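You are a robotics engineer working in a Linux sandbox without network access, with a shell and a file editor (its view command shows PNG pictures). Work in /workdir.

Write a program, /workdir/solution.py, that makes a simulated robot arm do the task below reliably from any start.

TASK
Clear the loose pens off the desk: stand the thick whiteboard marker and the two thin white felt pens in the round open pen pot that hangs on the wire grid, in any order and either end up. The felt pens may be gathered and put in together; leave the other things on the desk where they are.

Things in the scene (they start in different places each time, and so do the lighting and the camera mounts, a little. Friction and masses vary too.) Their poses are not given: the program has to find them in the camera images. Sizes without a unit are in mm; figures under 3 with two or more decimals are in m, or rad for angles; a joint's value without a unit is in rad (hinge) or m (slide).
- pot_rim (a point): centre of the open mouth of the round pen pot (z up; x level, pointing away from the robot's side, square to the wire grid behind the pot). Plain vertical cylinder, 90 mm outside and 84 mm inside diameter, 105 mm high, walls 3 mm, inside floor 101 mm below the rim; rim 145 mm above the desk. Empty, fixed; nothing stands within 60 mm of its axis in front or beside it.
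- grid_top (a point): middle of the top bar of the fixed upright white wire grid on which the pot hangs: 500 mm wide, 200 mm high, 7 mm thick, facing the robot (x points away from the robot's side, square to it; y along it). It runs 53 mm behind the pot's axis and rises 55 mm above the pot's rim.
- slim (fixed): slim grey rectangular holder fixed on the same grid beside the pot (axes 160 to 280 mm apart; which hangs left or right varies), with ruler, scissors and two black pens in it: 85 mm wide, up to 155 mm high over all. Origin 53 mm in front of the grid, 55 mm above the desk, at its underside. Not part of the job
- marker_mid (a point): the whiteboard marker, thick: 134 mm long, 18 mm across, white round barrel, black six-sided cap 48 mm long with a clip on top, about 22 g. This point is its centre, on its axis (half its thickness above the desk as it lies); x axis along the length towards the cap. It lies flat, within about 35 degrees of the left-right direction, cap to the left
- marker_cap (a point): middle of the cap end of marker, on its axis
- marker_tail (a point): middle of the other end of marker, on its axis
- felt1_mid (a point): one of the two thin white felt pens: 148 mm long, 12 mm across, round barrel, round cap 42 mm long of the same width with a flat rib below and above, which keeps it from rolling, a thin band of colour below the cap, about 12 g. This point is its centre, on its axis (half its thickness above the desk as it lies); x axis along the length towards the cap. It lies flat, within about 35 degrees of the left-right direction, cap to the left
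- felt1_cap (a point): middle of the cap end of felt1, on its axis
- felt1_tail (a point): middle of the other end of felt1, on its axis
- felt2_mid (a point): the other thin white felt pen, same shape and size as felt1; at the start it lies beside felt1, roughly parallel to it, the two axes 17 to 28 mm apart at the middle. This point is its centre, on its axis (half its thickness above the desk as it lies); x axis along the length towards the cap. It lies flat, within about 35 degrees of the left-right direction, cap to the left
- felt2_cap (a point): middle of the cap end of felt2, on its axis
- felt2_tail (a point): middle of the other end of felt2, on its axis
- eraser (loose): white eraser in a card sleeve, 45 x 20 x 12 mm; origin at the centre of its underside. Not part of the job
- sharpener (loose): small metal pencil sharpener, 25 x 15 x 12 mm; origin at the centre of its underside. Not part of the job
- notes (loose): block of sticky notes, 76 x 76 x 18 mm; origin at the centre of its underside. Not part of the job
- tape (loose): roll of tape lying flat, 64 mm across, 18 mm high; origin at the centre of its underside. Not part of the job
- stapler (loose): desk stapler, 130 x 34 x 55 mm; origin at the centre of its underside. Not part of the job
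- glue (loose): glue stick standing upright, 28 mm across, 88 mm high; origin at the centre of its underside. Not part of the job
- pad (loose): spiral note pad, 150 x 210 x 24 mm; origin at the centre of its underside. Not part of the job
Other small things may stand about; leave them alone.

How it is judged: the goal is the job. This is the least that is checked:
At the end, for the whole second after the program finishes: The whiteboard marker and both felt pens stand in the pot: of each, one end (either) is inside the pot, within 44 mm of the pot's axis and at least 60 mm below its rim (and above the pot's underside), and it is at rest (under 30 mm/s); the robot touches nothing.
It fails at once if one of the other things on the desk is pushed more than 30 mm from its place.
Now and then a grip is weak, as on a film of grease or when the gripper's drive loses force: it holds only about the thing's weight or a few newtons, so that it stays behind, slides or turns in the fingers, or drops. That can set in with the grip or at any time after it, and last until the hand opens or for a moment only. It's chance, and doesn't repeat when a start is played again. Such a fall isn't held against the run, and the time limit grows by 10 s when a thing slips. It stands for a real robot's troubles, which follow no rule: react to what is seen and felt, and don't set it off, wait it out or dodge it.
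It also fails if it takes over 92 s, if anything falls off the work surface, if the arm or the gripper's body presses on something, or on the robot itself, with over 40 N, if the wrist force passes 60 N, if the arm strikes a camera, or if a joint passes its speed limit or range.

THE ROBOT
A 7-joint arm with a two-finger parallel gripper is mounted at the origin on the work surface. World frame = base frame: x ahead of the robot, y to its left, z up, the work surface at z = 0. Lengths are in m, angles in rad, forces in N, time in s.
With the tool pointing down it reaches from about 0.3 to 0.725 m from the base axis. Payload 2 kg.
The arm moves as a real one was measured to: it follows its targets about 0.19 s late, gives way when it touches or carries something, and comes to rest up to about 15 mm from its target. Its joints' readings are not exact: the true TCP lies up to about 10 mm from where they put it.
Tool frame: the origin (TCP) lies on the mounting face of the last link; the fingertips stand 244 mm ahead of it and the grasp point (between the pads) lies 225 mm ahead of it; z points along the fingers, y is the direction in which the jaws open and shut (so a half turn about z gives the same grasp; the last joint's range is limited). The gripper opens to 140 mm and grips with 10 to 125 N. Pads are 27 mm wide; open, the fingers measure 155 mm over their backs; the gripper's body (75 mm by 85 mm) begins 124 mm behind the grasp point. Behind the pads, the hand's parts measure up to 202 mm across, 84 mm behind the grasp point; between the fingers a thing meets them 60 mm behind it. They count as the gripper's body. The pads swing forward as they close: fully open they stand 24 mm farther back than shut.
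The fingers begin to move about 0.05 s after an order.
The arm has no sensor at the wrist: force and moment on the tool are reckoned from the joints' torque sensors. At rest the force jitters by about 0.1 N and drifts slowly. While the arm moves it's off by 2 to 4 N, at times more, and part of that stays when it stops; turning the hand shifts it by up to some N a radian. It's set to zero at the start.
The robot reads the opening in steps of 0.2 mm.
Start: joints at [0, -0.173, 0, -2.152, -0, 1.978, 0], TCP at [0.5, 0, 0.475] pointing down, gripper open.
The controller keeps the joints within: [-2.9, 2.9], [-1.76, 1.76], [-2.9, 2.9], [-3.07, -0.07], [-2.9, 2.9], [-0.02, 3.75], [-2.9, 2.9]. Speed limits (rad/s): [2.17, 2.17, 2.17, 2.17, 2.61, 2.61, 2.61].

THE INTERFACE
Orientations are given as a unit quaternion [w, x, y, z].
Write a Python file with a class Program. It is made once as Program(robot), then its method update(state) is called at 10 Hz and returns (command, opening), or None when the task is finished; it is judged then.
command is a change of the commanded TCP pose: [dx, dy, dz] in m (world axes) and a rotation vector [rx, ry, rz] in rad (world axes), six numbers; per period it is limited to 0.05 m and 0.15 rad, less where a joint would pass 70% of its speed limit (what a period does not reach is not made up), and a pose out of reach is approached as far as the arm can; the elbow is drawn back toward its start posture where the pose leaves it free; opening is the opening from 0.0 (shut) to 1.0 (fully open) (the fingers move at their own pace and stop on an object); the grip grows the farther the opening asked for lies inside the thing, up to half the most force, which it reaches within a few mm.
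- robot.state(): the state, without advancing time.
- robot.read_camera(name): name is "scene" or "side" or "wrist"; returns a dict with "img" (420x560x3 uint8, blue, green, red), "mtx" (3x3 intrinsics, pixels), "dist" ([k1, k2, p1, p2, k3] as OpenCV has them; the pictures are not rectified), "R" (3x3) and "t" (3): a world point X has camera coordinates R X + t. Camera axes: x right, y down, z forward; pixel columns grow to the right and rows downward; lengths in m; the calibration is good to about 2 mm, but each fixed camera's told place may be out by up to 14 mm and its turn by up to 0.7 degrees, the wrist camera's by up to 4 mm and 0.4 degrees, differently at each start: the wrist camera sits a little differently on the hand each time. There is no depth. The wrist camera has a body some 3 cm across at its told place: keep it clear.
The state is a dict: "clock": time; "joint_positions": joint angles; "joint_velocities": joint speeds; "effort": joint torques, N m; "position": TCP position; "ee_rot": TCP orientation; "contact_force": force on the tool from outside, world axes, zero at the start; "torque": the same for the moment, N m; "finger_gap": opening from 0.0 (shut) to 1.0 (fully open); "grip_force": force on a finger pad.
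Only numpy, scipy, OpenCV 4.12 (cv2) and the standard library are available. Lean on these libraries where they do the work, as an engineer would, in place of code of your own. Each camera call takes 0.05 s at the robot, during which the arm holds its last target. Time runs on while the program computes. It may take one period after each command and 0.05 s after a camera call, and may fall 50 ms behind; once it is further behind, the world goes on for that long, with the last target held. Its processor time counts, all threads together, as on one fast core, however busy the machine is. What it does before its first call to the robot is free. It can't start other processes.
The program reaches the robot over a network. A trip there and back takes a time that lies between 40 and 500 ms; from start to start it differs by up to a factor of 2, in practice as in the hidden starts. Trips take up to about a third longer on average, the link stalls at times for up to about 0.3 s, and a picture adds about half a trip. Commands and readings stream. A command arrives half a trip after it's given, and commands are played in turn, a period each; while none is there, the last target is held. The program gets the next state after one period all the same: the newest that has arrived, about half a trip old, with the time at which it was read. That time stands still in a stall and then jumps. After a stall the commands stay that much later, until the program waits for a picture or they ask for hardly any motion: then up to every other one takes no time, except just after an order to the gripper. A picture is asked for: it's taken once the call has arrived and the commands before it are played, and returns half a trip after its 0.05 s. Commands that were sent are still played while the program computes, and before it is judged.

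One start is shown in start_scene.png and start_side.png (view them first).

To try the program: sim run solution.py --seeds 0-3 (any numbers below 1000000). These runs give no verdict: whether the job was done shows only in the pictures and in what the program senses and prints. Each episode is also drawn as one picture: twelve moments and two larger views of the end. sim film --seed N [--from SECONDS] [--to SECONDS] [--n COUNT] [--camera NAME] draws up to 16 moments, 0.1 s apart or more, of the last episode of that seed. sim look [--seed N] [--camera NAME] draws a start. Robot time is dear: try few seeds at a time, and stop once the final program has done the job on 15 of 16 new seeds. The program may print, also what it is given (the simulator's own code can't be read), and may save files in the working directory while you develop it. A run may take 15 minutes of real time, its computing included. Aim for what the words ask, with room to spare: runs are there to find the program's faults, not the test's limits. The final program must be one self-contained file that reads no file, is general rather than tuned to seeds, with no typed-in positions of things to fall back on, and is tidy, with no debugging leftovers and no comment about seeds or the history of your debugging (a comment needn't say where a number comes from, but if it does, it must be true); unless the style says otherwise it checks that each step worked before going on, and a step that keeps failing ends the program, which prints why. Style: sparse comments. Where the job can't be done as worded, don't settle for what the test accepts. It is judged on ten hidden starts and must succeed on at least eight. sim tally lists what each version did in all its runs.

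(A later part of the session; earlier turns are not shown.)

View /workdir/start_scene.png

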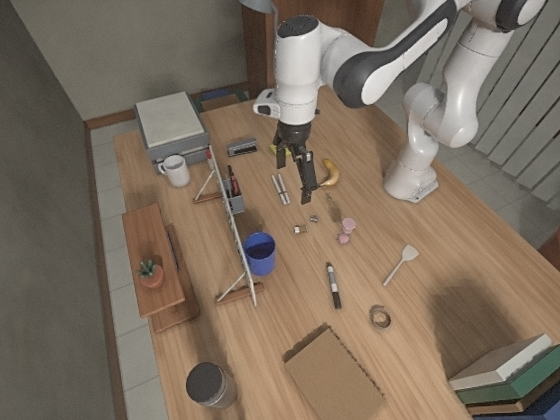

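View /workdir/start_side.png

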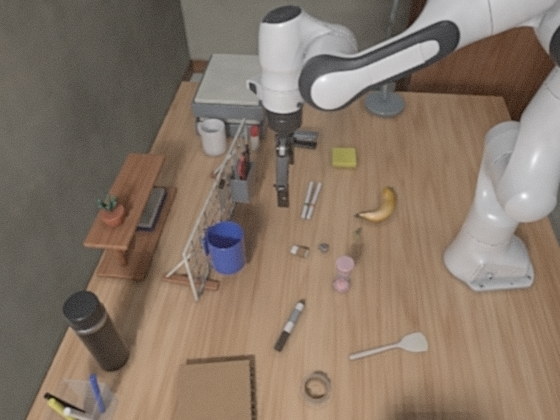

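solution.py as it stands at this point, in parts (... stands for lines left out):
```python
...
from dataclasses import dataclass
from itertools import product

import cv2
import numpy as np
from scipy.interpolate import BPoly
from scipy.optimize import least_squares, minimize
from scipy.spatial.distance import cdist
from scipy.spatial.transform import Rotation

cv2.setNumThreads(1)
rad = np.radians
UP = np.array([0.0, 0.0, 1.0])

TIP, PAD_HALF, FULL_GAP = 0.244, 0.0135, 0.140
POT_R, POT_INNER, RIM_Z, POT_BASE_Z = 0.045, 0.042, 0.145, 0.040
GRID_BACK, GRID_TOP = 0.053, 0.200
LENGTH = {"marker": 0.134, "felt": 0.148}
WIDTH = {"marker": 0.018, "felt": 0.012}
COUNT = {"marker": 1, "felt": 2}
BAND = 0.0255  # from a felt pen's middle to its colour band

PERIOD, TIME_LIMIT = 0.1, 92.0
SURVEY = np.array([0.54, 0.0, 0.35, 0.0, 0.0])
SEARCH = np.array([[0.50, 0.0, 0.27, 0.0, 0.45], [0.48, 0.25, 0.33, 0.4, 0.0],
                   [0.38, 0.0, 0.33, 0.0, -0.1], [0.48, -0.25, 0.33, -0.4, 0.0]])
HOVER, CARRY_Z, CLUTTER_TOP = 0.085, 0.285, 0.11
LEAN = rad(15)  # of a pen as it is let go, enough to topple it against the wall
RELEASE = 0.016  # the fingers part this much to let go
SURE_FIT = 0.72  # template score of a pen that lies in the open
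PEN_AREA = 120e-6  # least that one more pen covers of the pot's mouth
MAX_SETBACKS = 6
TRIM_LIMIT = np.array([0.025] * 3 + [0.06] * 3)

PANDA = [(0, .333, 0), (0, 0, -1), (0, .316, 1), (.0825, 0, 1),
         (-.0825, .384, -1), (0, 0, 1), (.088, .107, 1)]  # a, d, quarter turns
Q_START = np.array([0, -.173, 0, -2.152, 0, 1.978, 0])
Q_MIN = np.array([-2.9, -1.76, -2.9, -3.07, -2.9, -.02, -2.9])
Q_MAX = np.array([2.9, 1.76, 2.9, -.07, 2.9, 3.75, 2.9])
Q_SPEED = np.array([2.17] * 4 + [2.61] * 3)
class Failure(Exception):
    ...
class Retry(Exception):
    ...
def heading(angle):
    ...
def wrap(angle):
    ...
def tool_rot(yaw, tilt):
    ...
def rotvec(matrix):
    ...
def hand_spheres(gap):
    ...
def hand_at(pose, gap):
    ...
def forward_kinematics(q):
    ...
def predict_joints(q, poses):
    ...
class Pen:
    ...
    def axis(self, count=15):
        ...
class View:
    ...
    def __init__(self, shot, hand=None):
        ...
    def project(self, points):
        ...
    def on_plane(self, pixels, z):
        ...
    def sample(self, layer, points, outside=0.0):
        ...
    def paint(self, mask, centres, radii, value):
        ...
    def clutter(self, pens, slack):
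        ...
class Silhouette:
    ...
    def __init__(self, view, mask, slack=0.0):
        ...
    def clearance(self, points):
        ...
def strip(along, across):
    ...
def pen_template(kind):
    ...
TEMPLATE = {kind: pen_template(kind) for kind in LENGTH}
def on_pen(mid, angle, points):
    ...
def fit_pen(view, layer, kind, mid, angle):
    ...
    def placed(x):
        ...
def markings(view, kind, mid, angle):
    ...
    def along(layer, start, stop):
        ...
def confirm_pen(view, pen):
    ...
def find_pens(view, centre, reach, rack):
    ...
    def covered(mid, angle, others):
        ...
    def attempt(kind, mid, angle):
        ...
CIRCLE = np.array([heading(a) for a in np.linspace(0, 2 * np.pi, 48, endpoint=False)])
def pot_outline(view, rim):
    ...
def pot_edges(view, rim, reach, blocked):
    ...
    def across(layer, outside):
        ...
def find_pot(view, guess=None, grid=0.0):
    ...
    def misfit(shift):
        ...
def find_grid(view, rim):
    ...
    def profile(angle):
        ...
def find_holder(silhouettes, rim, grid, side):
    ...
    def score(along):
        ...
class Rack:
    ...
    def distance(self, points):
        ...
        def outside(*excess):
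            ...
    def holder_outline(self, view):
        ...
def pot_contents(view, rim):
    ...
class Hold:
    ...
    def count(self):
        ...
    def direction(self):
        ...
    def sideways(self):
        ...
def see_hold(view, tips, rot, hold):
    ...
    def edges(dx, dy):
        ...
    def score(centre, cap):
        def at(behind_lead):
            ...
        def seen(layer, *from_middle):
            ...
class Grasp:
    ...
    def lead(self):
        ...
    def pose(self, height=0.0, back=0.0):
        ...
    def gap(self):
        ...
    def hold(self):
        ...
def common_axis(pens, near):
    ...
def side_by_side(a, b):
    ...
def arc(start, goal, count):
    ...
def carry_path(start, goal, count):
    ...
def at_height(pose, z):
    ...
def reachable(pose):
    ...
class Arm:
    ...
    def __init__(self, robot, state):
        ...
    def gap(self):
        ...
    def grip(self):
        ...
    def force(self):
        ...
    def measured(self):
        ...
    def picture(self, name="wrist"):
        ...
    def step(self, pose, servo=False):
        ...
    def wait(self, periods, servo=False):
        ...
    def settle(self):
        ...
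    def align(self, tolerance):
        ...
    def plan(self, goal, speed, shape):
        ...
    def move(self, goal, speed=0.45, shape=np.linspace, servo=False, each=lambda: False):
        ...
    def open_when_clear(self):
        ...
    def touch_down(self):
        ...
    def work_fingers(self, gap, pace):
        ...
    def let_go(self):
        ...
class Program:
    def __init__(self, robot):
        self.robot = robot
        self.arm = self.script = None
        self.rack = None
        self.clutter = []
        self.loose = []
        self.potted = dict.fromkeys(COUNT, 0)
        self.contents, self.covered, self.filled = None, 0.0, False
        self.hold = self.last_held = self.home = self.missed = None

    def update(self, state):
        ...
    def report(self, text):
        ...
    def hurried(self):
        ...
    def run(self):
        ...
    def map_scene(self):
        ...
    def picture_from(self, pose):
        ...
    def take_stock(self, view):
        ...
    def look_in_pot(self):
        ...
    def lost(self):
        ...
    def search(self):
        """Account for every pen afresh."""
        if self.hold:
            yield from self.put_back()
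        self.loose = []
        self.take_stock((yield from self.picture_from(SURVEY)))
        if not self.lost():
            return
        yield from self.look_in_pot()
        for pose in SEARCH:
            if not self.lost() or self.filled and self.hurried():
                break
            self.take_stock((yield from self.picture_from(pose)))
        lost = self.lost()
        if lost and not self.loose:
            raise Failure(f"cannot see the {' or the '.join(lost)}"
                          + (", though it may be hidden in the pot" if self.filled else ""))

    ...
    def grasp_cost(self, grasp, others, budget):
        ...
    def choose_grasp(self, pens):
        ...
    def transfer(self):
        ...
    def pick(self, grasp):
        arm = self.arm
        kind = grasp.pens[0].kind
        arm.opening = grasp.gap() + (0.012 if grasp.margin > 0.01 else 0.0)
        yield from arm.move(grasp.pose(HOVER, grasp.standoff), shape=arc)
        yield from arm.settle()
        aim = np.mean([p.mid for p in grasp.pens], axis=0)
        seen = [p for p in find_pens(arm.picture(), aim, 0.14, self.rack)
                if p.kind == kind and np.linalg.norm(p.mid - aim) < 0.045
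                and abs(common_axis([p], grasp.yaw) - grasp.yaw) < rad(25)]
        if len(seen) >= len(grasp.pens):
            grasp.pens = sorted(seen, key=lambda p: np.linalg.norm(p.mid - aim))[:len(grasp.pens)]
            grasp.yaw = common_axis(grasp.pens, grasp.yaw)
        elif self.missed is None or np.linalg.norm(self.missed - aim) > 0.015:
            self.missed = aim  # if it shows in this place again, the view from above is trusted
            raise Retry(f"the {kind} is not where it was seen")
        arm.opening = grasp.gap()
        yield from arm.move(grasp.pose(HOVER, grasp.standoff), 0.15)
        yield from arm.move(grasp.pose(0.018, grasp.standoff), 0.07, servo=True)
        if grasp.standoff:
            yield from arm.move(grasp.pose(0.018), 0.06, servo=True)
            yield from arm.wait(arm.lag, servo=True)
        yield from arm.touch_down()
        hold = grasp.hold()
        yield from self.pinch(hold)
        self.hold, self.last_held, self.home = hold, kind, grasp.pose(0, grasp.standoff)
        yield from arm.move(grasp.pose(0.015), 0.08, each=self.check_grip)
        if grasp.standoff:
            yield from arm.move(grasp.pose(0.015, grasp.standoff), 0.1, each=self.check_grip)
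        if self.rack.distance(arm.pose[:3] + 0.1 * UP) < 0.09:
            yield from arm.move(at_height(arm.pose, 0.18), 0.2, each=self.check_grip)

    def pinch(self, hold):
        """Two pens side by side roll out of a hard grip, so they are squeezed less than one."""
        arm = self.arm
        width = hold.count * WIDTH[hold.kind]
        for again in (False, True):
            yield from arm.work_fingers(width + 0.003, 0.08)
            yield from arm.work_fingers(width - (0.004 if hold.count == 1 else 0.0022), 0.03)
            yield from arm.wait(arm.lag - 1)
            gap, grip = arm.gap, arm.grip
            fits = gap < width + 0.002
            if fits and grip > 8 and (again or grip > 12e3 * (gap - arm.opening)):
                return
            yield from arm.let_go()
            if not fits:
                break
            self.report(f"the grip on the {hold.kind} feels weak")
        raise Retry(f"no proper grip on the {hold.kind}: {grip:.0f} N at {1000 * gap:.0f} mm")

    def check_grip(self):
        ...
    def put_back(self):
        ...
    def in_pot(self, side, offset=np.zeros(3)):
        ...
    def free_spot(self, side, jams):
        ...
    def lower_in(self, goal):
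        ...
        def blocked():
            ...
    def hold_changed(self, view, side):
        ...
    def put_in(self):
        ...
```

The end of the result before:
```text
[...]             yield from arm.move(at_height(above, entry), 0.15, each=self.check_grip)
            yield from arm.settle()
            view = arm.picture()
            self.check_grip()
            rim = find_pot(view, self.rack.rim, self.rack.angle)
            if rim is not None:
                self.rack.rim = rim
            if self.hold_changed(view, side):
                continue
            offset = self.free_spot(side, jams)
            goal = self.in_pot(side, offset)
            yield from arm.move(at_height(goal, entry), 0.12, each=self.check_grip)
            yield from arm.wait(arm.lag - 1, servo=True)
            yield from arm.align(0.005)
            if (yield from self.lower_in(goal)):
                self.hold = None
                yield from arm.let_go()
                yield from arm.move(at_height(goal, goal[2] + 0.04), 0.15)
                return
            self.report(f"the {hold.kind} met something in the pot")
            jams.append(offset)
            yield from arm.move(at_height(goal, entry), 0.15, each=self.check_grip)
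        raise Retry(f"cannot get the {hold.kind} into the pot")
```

```bash
cd /workdir; cp work.py solution.py; python3 - <<'E'
exec(open('ed.py').read())
sub("# of a pen as it is let go, enough to topple it against the wall","# of a pen as it is let go, so that it tends to fall against the wall")
sub("# least that one more pen covers of the pot's mouth","# this much more of the pot's mouth covered is taken for one more pen")
sub("""        if grasp.standoff:
            yield from arm.move(grasp.pose(0.018), 0.06""","""        if grasp.standoff:
            self.way_out = grasp.pose(0.015, grasp.standoff)
            yield from arm.move(grasp.pose(0.018), 0.06""")
sub("""        if grasp.standoff:
            yield from arm.move(grasp.pose(0.015, grasp.standoff), 0.1, each=self.check_grip)
""","""        yield from self.back_out()
""")
sub("    def pinch(self",'''    def back_out(self):
        if self.way_out is not None:
            yield from self.arm.move(self.way_out, 0.1)
            self.way_out = None

    def pinch(self''')
sub('''        if self.hold:
            yield from self.put_back()''','''        yield from self.back_out()
        if self.hold:
            yield from self.put_back()''')
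sub("self.home = self.missed = None","self.home = self.missed = self.way_out = None")
sub("from scipy.spatial.transform import Rotation\n","from scipy.spatial.transform import Rotation\n")
save()
E
cp solution.py work.py; grep -v DBG work.py > solution.py; sed -n 330,775p solution.py; sim run solution.py --seeds 100-107
```

```text
    rays = np.float32(points[:, None] + np.arange(-reach - 3, reach + 3.1, 0.5)[:, None] * normals[:, None])

    def across(layer, outside):
        return cv2.remap(np.float32(layer), rays, None, cv2.INTER_LINEAR, borderValue=outside)

    blueness = across(cv2.GaussianBlur(np.float32(view.img[..., 0]) - view.img[..., 2], (0, 0), 1), 0)
    blue, hidden = across(view.blue, 0), across(blocked, 1)
    fall = blueness[:, 4:-8] - blueness[:, 8:-4]
    fall *= (blue[:, :-12] > 0.5) & (blue[:, 12:] < 0.5) & (hidden[:, 12:] + hidden[:, :-12] == 0)
    return rays[np.arange(len(rays)), fall.argmax(1) + 6][fall.max(1) > 4].astype(float)


def find_pot(view, guess=None, grid=0.0):
    """Centre of the pot's mouth, from the outline of the blue cylinder; None if it does not fit."""
    if guess is None:
        thickness = cv2.distanceTransform(view.blue, cv2.DIST_L2, 3)
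        row, col = np.unravel_index(thickness.argmax(), thickness.shape)
        guess = view.on_plane([[col, row]], 0.11)[0] * [1, 1, 0] + RIM_Z * UP
    rim = guess

    def misfit(shift):
        outline = pot_outline(view, rim + shift - 1)
        pixels = [cv2.pointPolygonTest(outline, tuple(p), True) for p in edges]
        return np.r_[pixels, [(rim[2] + shift[2] - 1 - RIM_Z) * noise / 0.012] * 16]

    for reach, noise in ((40, 6), (18, 3), (7, 1), (4, 1)):
        blocked = view.hidden.copy()
        if noise == 1:  # the bracket behind the pot is blue too
            bracket = strip([-0.018, 0, 0.018], np.linspace(-0.06, -0.01, 6)) @ [heading(grid + np.pi / 2), UP]
            view.paint(blocked, rim + 0.048 * heading(grid) + bracket, 0.006, 1)
        edges = pot_edges(view, rim, reach, blocked)
        if len(edges) < 20:
            return None
        fit = least_squares(misfit, np.ones(3), diff_step=2e-4, loss="cauchy", f_scale=noise,
                            x_scale=0.01, max_nfev=8)
        rim = rim + fit.x - 1
    return rim if (abs(fit.fun[:-16]) < 1.5).sum() >= 22 and abs(rim[2] - RIM_Z) < 0.02 else None


def find_grid(view, rim):
    """Heading square to the grid, at which its level wires lie on thin white lines, and the
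    side of the pot to which it runs farther."""
    wires = view.grey - cv2.blur(view.grey, (15, 15))
    across = np.linspace(-0.36, 0.36, 120)
    heights = np.linspace(0.003, GRID_TOP - 0.003, 5)[:, None, None] * UP
    backs = GRID_BACK + np.linspace(-0.012, 0.012, 13)[:, None, None, None]

    def profile(angle):
        points = rim * [1, 1, 0] + backs * heading(angle) + heights + np.outer(across, heading(angle + np.pi / 2))
        return max(view.sample(wires, points).mean(1), key=np.sum)

    angle = max(rad(np.arange(-30, 30.1, 0.75)), key=lambda a: profile(a).sum())
    return angle, np.sign(profile(angle) @ across)


def find_holder(silhouettes, rim, grid, side):
    """How far along the grid from the pot the slim holder hangs."""
    face = strip(np.linspace(-0.04, 0.04, 9), np.linspace(-0.08, -0.005, 6)) @ [heading(grid + np.pi / 2), UP]

    def score(along):
        points = rim + 0.01 * heading(grid) + along * heading(grid + np.pi / 2) + face
        return sum(np.minimum(s.clearance(points), 0.006).mean() for s in silhouettes)

    return min(side * np.linspace(0.16, 0.28, 25), key=score)


@dataclass
class Rack:
    """The pot's mouth, the heading square to the grid, and how far along it the slim holder hangs."""
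    rim: np.ndarray
    angle: float
    holder: float

    def distance(self, points):
        """From each point to the nearest of the pot, the grid and the holder."""
        def outside(*excess):
            return np.linalg.norm(np.maximum(excess, 0), axis=0)

        z, offset = points[..., 2], points - self.rim
        back, along = offset @ heading(self.angle), offset @ heading(self.angle + np.pi / 2)
        pot = outside(np.hypot(back, along) - POT_R, z - RIM_Z, POT_BASE_Z - z)
        grid = outside(abs(back - GRID_BACK) - 0.004, z - GRID_TOP, abs(along) - 0.42)
        holder = outside(abs(back - 0.022) - 0.031, abs(z - 0.135) - 0.08, abs(along - self.holder) - 0.055)
        return np.minimum.reduce([pot, grid, holder])

    def holder_outline(self, view):
        box = np.array(list(product((0.0, GRID_BACK), self.holder + np.array([-0.048, 0.048]), (0.055, 0.21))))
        corners = self.rim * [1, 1, 0] + box @ [heading(self.angle), heading(self.angle + np.pi / 2), UP]
        return cv2.convexHull(np.float32(view.project(corners)[0].clip(-3000, 3000)))


def pot_contents(view, rim):
    """Mask of what stands in the pot, the area (m^2) of the mouth that it covers, and how many
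    of the felt pens' colour bands show there."""
    ring, depth = view.project(rim + (POT_INNER - 0.003) * CIRCLE)
    mouth = cv2.fillConvexPoly(np.zeros_like(view.blue), np.int32(ring.round()), 1) > view.hidden
    pixel = (depth.mean() / view.K[0, 0]) ** 2
    if not mouth.any():
        raise Retry("cannot see into the pot")
    paleness = view.warm + 5 * view.green
    excess = np.exp(view.log[..., 0]) - np.exp(view.log[..., 1])
    mask = (paleness > 0.52 * np.percentile(paleness[mouth], 25)) | (excess < 0.35 * np.median(excess[mouth]))
    mask = cv2.morphologyEx(np.uint8(mask & mouth), cv2.MORPH_OPEN, np.ones((3, 3), np.uint8))
    mask = cv2.morphologyEx(mask, cv2.MORPH_CLOSE, np.ones((11, 11), np.uint8))
    orange, green = (view.warm / 2 - view.green > 0.16) & (view.green < -0.04), view.green > 0.04
    bands = sum((colour & mouth).sum() * pixel > 12e-6 for colour in (orange, green))
    return mask, mask.sum() * pixel, int(bands)


@dataclass
class Hold:
    """Pens in the hand, in the order of the tool's y axis. Their leading ends lie `lengths` from the
    fingertips, at `angle` from the fingers' direction, counted towards the camera."""
    kind: str
    angle: float
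    lengths: np.ndarray
    caps: np.ndarray  # 1 where the cap leads, else -1

    @property
    def count(self):
        return len(self.lengths)

    def direction(self):
        return np.array([-np.sin(self.angle), 0.0, np.cos(self.angle)])

    def sideways(self):
        return (np.arange(self.count) - (self.count - 1) / 2) * WIDTH[self.kind]


def see_hold(view, tips, rot, hold):
    """The hold as it looks now. The pens can only turn and slide in the plane between the pads,
    so each such pose is scored by the edges and markings it explains."""
    def edges(dx, dy):
        smooth = cv2.blur(view.log, (1 + 6 * dy, 1 + 8 * dx))
        steps = np.linalg.norm(cv2.Sobel(smooth, cv2.CV_32F, dx, dy, scale=1 / 8), axis=2)
        return np.minimum(cv2.dilate(steps, np.ones((1 + 2 * dy, 1 + 2 * dx))) / (0.06 + 0.04 * dy), 1)

    sides, ends, blue = edges(1, 0), edges(0, 1), np.float32(view.warm < -0.2)
    band = np.clip(np.maximum(view.warm - 0.3, 2 * view.green) / 0.15, 0, 1)
    full, r, y = LENGTH[hold.kind], WIDTH[hold.kind] / 2, rot[:, 1]
    free_rows = view.project(tips - PAD_HALF * rot[:, 0])[0][1] - 6
    angles, lengths = np.meshgrid(hold.angle + rad(np.arange(-72, 73, 3)), np.arange(0.02, full, 0.002))
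    axes = (np.cos(angles)[..., None] * rot[:, 2] - np.sin(angles)[..., None] * rot[:, 0])[:, :, None]

    def score(centre, cap):
        def at(behind_lead):
            return centre + (lengths[..., None] - behind_lead)[..., None] * axes

        def seen(layer, *from_middle):
            points = at(full / 2 - cap * np.array(from_middle))
            facing = np.cross(axes, y)
            facing = facing * r * np.sign(((view.eye - points) * facing).sum(-1, keepdims=True))
            return view.sample(layer, points + facing, 0.4).mean(-1)

        stations = np.arange(0.003, full, 0.003)
        shaft = at(stations)
        rows = view.project(shaft)[0][..., 1]
        in_view = (rows > 0) & (rows < free_rows)
        outline = np.minimum(view.sample(sides, shaft + r * y), view.sample(sides, shaft - r * y))
        outline -= 0.45 + view.sample(blue, shaft)
        total = (outline * in_view * abs(np.gradient(rows, axis=-1))).sum(-1) / 50
        total += 1.6 * seen(ends, -full / 2, full / 2)
        if hold.kind == "felt":
            plain = (abs(stations - full / 2) < full / 2 - 0.006) & (abs(stations - full / 2 + cap * BAND) > 0.011)
            total -= 0.6 * (view.sample(ends, shaft) * in_view * plain).max(-1)
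            return total + 1.5 * seen(band, BAND - .003, BAND, BAND + .003)
        for white, dark, step in ((.015, .023, 0.5), (.002, -.006, 0.25), (-.049, -.041, 0.25)):
            total += 0.6 * np.clip((seen(view.light, white) - seen(view.light, dark)) / step, -0.5, 1)
        return total

    near = tips + np.linspace(0.012, 0.04, 8)[:, None] * (rot @ hold.direction())
    walls = np.r_[hold.sideways() - r, hold.sideways()[-1] + r]
    shift = max(np.linspace(-0.005, 0.005, 21),
                key=lambda s: view.sample(sides, near + (s + walls)[:, None, None] * y).mean() - 20 * abs(s))
    poses = []
    for across, length, cap in zip(hold.sideways(), hold.lengths, hold.caps):
        change = np.maximum(abs(angles - hold.angle) / rad(5), abs(lengths - length) / 0.008)
        scores = score(tips + (across + shift) * y, cap)
        best = (scores - 0.25 * (change > 1) - 0.02 * change).argmax()
        poses.append((angles.flat[best], lengths.flat[best]) if change.flat[best] > 1 else (hold.angle, length))
    return np.array(poses).T


@dataclass
class Grasp:
    pens: list
    yaw: float
    tilt: float
    shift: float  # of the fingertips from the pens' middle, away from the end that will lead
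    margin: float  # between the pens and each open finger
    standoff: float  # the hand comes down, and goes up, this much farther back along the pens

    def lead(self):
        return np.sign(self.tilt) * heading(self.yaw)

    def pose(self, height=0.0, back=0.0):
        tips = np.mean([p.mid for p in self.pens], axis=0) - (self.shift + back) * self.lead()
        return np.r_[tips[:2], PAD_HALF * np.sin(abs(self.tilt)) + height, self.yaw, self.tilt]

    def gap(self):
        across = [p.mid @ heading(self.yaw + np.pi / 2) for p in self.pens]
        return np.ptp(across) + WIDTH[self.pens[0].kind] + 2 * self.margin

    def hold(self):
        kind, lead = self.pens[0].kind, self.lead()
        pens = sorted(self.pens, key=lambda p: -p.mid @ heading(self.yaw + np.pi / 2))
        return Hold(kind, -np.sign(self.tilt) * (np.pi / 2 - abs(self.tilt)),
                    np.array([(p.mid - self.pose()[:3]) @ lead + LENGTH[kind] / 2 - 0.004 for p in pens]),
                    np.array([np.sign(heading(p.angle) @ lead) for p in pens]))


def common_axis(pens, near):
    """Mean direction of the pens, taken the way round that is nearest to `near`."""
    return near + np.mean([wrap(2 * (p.angle - near)) / 2 for p in pens])


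def side_by_side(a, b):
    axis = common_axis([a, b], a.angle)
    apart = b.mid - a.mid
    return (a.kind == b.kind and abs(axis - a.angle) < rad(10) and abs(apart @ heading(axis)) < 0.045
            and 0.009 < abs(apart @ heading(axis + np.pi / 2)) < 0.045)


def arc(start, goal, count):
    """Poses from start to goal that cross over at the higher of their two heights."""
    corner = at_height(start if start[2] < goal[2] else goal, max(start[2], goal[2]))
    return BPoly(np.array([start, corner, corner, goal])[:, None], [0, 1])(np.linspace(0, 1, count))


def carry_path(start, goal, count):
    """Like `arc`, but over the open desk for as long as possible, nearing the pot from the front."""
    corner, front = at_height(start, goal[2]), goal.copy()
    front[0] = np.clip(start[0], goal[0] - 0.16, goal[0])
    return BPoly(np.array([start, corner, corner, front, goal])[:, None], [0, 1])(np.linspace(0, 1, count))


def at_height(pose, z):
    return np.r_[pose[:2], z, pose[3:]]


def reachable(pose):
    joints = predict_joints(Q_START, arc(SURVEY, pose, 24))
    tcp, rot, _ = forward_kinematics(joints[-1])
    return ((joints > Q_MIN + 0.12).all() and (joints < Q_MAX - 0.12).all()
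            and np.linalg.norm(tcp + TIP * rot[:, 2] - pose[:3]) < 0.003)


class Arm:
    """Motion primitives, as generators that yield one command a period."""

    def __init__(self, robot, state):
        self.robot, self.state = robot, state
        self.pose = np.array([0.5, 0.0, 0.475 - TIP, 0.0, 0.0])
        self.rot = tool_rot(0.0, 0.0)
        self.tcp = self.pose[:3] + TIP * UP
        self.trim = np.zeros(6)
        self.opening = FULL_GAP
        self.lag = 4
        self.past = [self.pose] * 12

    @property
    def gap(self):
        return self.state["finger_gap"] * FULL_GAP

    @property
    def grip(self):
        return self.state["grip_force"]

    @property
    def force(self):
        return np.array(self.state["contact_force"])

    def measured(self):
        rot = Rotation.from_quat(self.state["ee_rot"], scalar_first=True).as_matrix()
        return self.state["position"] + TIP * rot[:, 2], rot

    def picture(self, name="wrist"):
        shot = self.robot.read_camera(name)
        self.state = self.robot.state()
        if name != "wrist":
            return View(shot)
        tips, rot = self.measured()
        hand = hand_spheres(self.gap)
        return View(shot, np.c_[tips + hand[:, :3] @ rot.T, hand[:, 3]])

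    def step(self, pose, servo=False):
        """With servo, the arm's standing error is trimmed out across the direction of travel."""
        if servo:
            due = self.past[-self.lag]
            tips, rot = self.measured()
            error, travel = due[:3] - tips, pose[:3] - self.past[-self.lag - 2][:3]
            if np.linalg.norm(travel) > 0.002:
                error -= travel * (travel @ error) / (travel @ travel)
            turn = rotvec(tool_rot(*due[3:]) @ rot.T)
            self.trim += np.r_[np.clip(error, -0.01, 0.01), 0.5 * np.clip(turn, -0.03, 0.03)] * 0.8 / self.lag
            self.trim = np.clip(self.trim, -TRIM_LIMIT, TRIM_LIMIT)
        rot = cv2.Rodrigues(self.trim[3:])[0] @ tool_rot(*pose[3:])
        tcp = pose[:3] + self.trim[:3] - TIP * rot[:, 2]
        command = np.r_[tcp - self.tcp, rotvec(rot @ self.rot.T)]
        command /= max(1, np.linalg.norm(command[:3]) / 0.049, np.linalg.norm(command[3:]) / 0.148)
        self.tcp, self.rot = self.tcp + command[:3], cv2.Rodrigues(command[3:])[0] @ self.rot
        self.pose, self.past = pose, self.past[1:] + [pose]
        yield command, self.opening / FULL_GAP

    def wait(self, periods, servo=False):
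        """Hold for so many fresh readings."""
        while periods > 0:
            clock = self.state["clock"]
            yield from self.step(self.pose, servo)
            periods -= self.state["clock"] > clock

    def settle(self):
        yield from self.wait(self.lag - 1)
        for _ in range(10):
            if np.abs(self.state["joint_velocities"]).max() < 0.05:
                break
            yield from self.wait(1)

    def align(self, tolerance):
        """Trim until the fingertips are where they were sent."""
        for _ in range(12):
            if np.linalg.norm(self.measured()[0] - self.pose[:3]) < tolerance:
                break
            yield from self.wait(1, servo=True)

    def plan(self, goal, speed, shape):
        """One pose a period, as fast as `speed`, the turn limit and the joints allow, with soft ends."""
        knots = shape(self.pose, goal, 30)
        steps = np.diff(knots, axis=0)
        cost = np.maximum(np.linalg.norm(steps[:, :3], axis=1) / speed, np.linalg.norm(steps[:, 3:], axis=1) / 1.4)
        if speed > 0.2:
            joints = predict_joints(self.state["joint_positions"], np.vstack([knots[0], knots]))[2:]
            cost = np.maximum(cost, (abs(np.diff(joints, axis=0)) / (0.6 * Q_SPEED)).max(1))
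        clock = np.r_[0, np.cumsum(cost + 1e-9)]
        pace = np.convolve(np.ones(int(np.ceil(clock[-1] / PERIOD))), [1, 2, 2, 1] if speed > 0.2 else [1, 1])
        ticks = np.cumsum(pace) / pace.sum() * clock[-1]
        return np.column_stack([np.interp(ticks, clock, column) for column in knots.T])

    def move(self, goal, speed=0.45, shape=np.linspace, servo=False, each=lambda: False):
        """Calls `each` every period and stops, returning False, if that says so.
        A hard knock backs the arm off and ends the attempt."""
        done, limit = [self.pose], max(22, np.linalg.norm(self.force) + 8)
        for pose in self.plan(np.array(goal, float), speed, shape):
            if speed > 0.2:
                self.trim *= 0.85
            yield from self.step(pose, servo)
            done.append(pose)
            if np.linalg.norm(self.force) > limit:
                for back in done[:-2 * self.lag - 2:-2]:
                    yield from self.step(back)
                raise Retry("the hand met something")
            if each():
                return False
        return True

    def open_when_clear(self):
        if self.pose[2] > GRID_TOP + 0.05:
            self.opening = FULL_GAP

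    def touch_down(self):
        """Lower the fingertips until the desk pushes back, and leave them resting on it."""
        forces = [self.force[2]]
        while self.pose[2] > -0.035:
            yield from self.step(self.pose - [0, 0, 0.011 / max(self.lag, 4), 0, 0], servo=True)
            forces.append(self.force[2])
            base = np.median(forces[:self.lag])
            if min(forces[-2:]) > base + 4.5 and self.measured()[0][2] < 0.03 or forces[-1] > 14:
                yield from self.step(self.pose + [0, 0, 0.009, 0, 0])
                return
        raise Retry("the fingers did not find the desk")

    def work_fingers(self, gap, pace):
        while abs(gap - self.opening) > 1e-6:
            self.opening += np.clip(gap - self.opening, -pace * PERIOD, pace * PERIOD)
            yield from self.step(self.pose)

    def let_go(self):
        self.opening = self.gap
        yield from self.work_fingers(self.gap + RELEASE, 0.07)
        yield from self.wait(self.lag - 2)


class Program:
    def __init__(self, robot):
        self.robot = robot
        self.arm = self.script = None
        self.rack = None
        self.clutter = []
        self.loose = []
        self.potted = dict.fromkeys(COUNT, 0)
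        self.contents, self.covered, self.filled = None, 0.0, False
        self.hold = self.last_held = self.home = self.missed = self.way_out = None

    def update(self, state):
        if self.arm is None:
            self.arm = Arm(self.robot, state)
            self.script = self.run()
        self.arm.state = state
        return next(self.script, None)

    def report(self, text):
        print(f"{self.arm.state['clock']:5.1f} s: {text}")

    def hurried(self):
        return self.arm.state["clock"] > TIME_LIMIT - 7

    def run(self):
        setbacks, task = 0, self.map_scene
        while True:
            try:
                yield from task()
            except (Retry, Failure) as why:
                setbacks += 1
                if isinstance(why, Failure) or setbacks > MAX_SETBACKS or self.rack is None:
                    return self.report(f"giving up: {why}")
                self.report(why)
                task = self.search
                continue
            if self.loose:
                task = self.transfer
            elif task == self.search:
                return self.report("the desk is clear and the pens are in the pot")
            elif self.hurried() and not self.lost():
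                return self.report("all pens were put in; no time is left for a last look")
            else:
                task = self.search

    # Looking

    def map_scene(self):
        arm = self.arm
        start = arm.state["clock"]
        views = [arm.picture(name) for name in ("scene", "side", "wrist")]
        trip = ((arm.state["clock"] - start) / 3 - 0.05) / 1.5
        arm.lag = int(np.clip(round((trip + 0.25) / PERIOD), 4, 9))
        for pose in (SURVEY, SEARCH[0]):
            view = yield from self.picture_from(pose)
            rim = find_pot(view)
            if rim is not None:
                break
        else:
            raise Failure("cannot find the pot")
        angle, side = find_grid(view, rim)
        holder = find_holder([Silhouette(v, v.clutter([], 0)) for v in views + [view]], rim, angle, side)
        self.rack = Rack(rim, angle, holder)
        self.take_stock(view)
seed 100: ran (39.16 s, 1.09 s of it while the program computed)
  peaks (forces smoothed over 0.04 s; joint_speed as a share of its limit): {'wrist_N': 16.84, 'joint_speed': 0.62}
  printed:
     18.1 s: 1 marker put in
     35.5 s: 2 felt put in
     37.7 s: the desk is clear and the pens are in the pot
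seed 101: ran (53.78 s, 1.68 s of it while the program computed)
  peaks (forces smoothed over 0.04 s; joint_speed as a share of its limit): {'wrist_N': 11.49, 'joint_speed': 0.66}
  printed:
     21.5 s: 1 marker put in
     38.7 s: the felt is not to be seen in the pot
     52.3 s: giving up: cannot see the felt, though it may be hidden in the pot
seed 102: ran (41.09 s, 0.99 s of it while the program computed)
  peaks (forces smoothed over 0.04 s; joint_speed as a share of its limit): {'wrist_N': 22.88, 'joint_speed': 0.61}
  printed:
     19.1 s: 1 marker put in
     37.7 s: 2 felt put in
     39.6 s: the desk is clear and the pens are in the pot
seed 103: ran (50.33 s, 1.66 s of it while the program computed)
  peaks (forces smoothed over 0.04 s; joint_speed as a share of its limit): {'wrist_N': 16.48, 'joint_speed': 0.64}
  printed:
     18.9 s: 1 marker put in
     36.0 s: the felt is not to be seen in the pot
     48.9 s: giving up: cannot see the felt or the felt, though it may be hidden in the pot
seed 104: ran (48.49 s, 1.08 s of it while the program computed)
  peaks (forces smoothed over 0.04 s; joint_speed as a share of its limit): {'wrist_N': 13.62, 'joint_speed': 0.61}
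  printed:
      9.4 s: the marker slipped out
     29.2 s: 1 marker put in
     45.0 s: 2 felt put in
     47.0 s: the desk is clear and the pens are in the pot
seed 105: ran (37.19 s, 1.08 s of it while the program computed)
  peaks (forces smoothed over 0.04 s; joint_speed as a share of its limit): {'wrist_N': 14.98, 'joint_speed': 0.62}
  printed:
     17.7 s: 1 marker put in
     33.8 s: 2 felt put in
     35.7 s: the desk is clear and the pens are in the pot
seed 106: ran (41.98 s, 1.38 s of it while the program computed)
  peaks (forces smoothed over 0.04 s; joint_speed as a share of its limit): {'wrist_N': 15.05, 'joint_speed': 0.62}
  printed:
     18.4 s: 1 marker put in
     36.6 s: the felt is not to be seen in the pot
     40.4 s: the desk is clear and the pens are in the pot
seed 107: ran (41.94 s, 1.12 s of it while the program computed)
  peaks (forces smoothed over 0.04 s; joint_speed as a share of its limit): {'wrist_N': 10.42, 'joint_speed': 0.66}
  printed:
     20.9 s: 1 marker put in
     38.3 s: 2 felt put in
     40.4 s: the desk is clear and the pens are in the pot
seed 100 drawn, picture: /workdir/pics/film_38_100.png
seed 101 drawn, picture: /workdir/pics/film_38_101.png
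seed 102 drawn, picture: /workdir/pics/film_38_102.png
seed 103 drawn, picture: /workdir/pics/film_38_103.png
seed 104 drawn, picture: /workdir/pics/film_38_104.png
seed 105 drawn, picture: /workdir/pics/film_38_105.png
seed 106 drawn, picture: /workdir/pics/film_38_106.png
seed 107 drawn, picture: /workdir/pics/film_38_107.png
8 run
```

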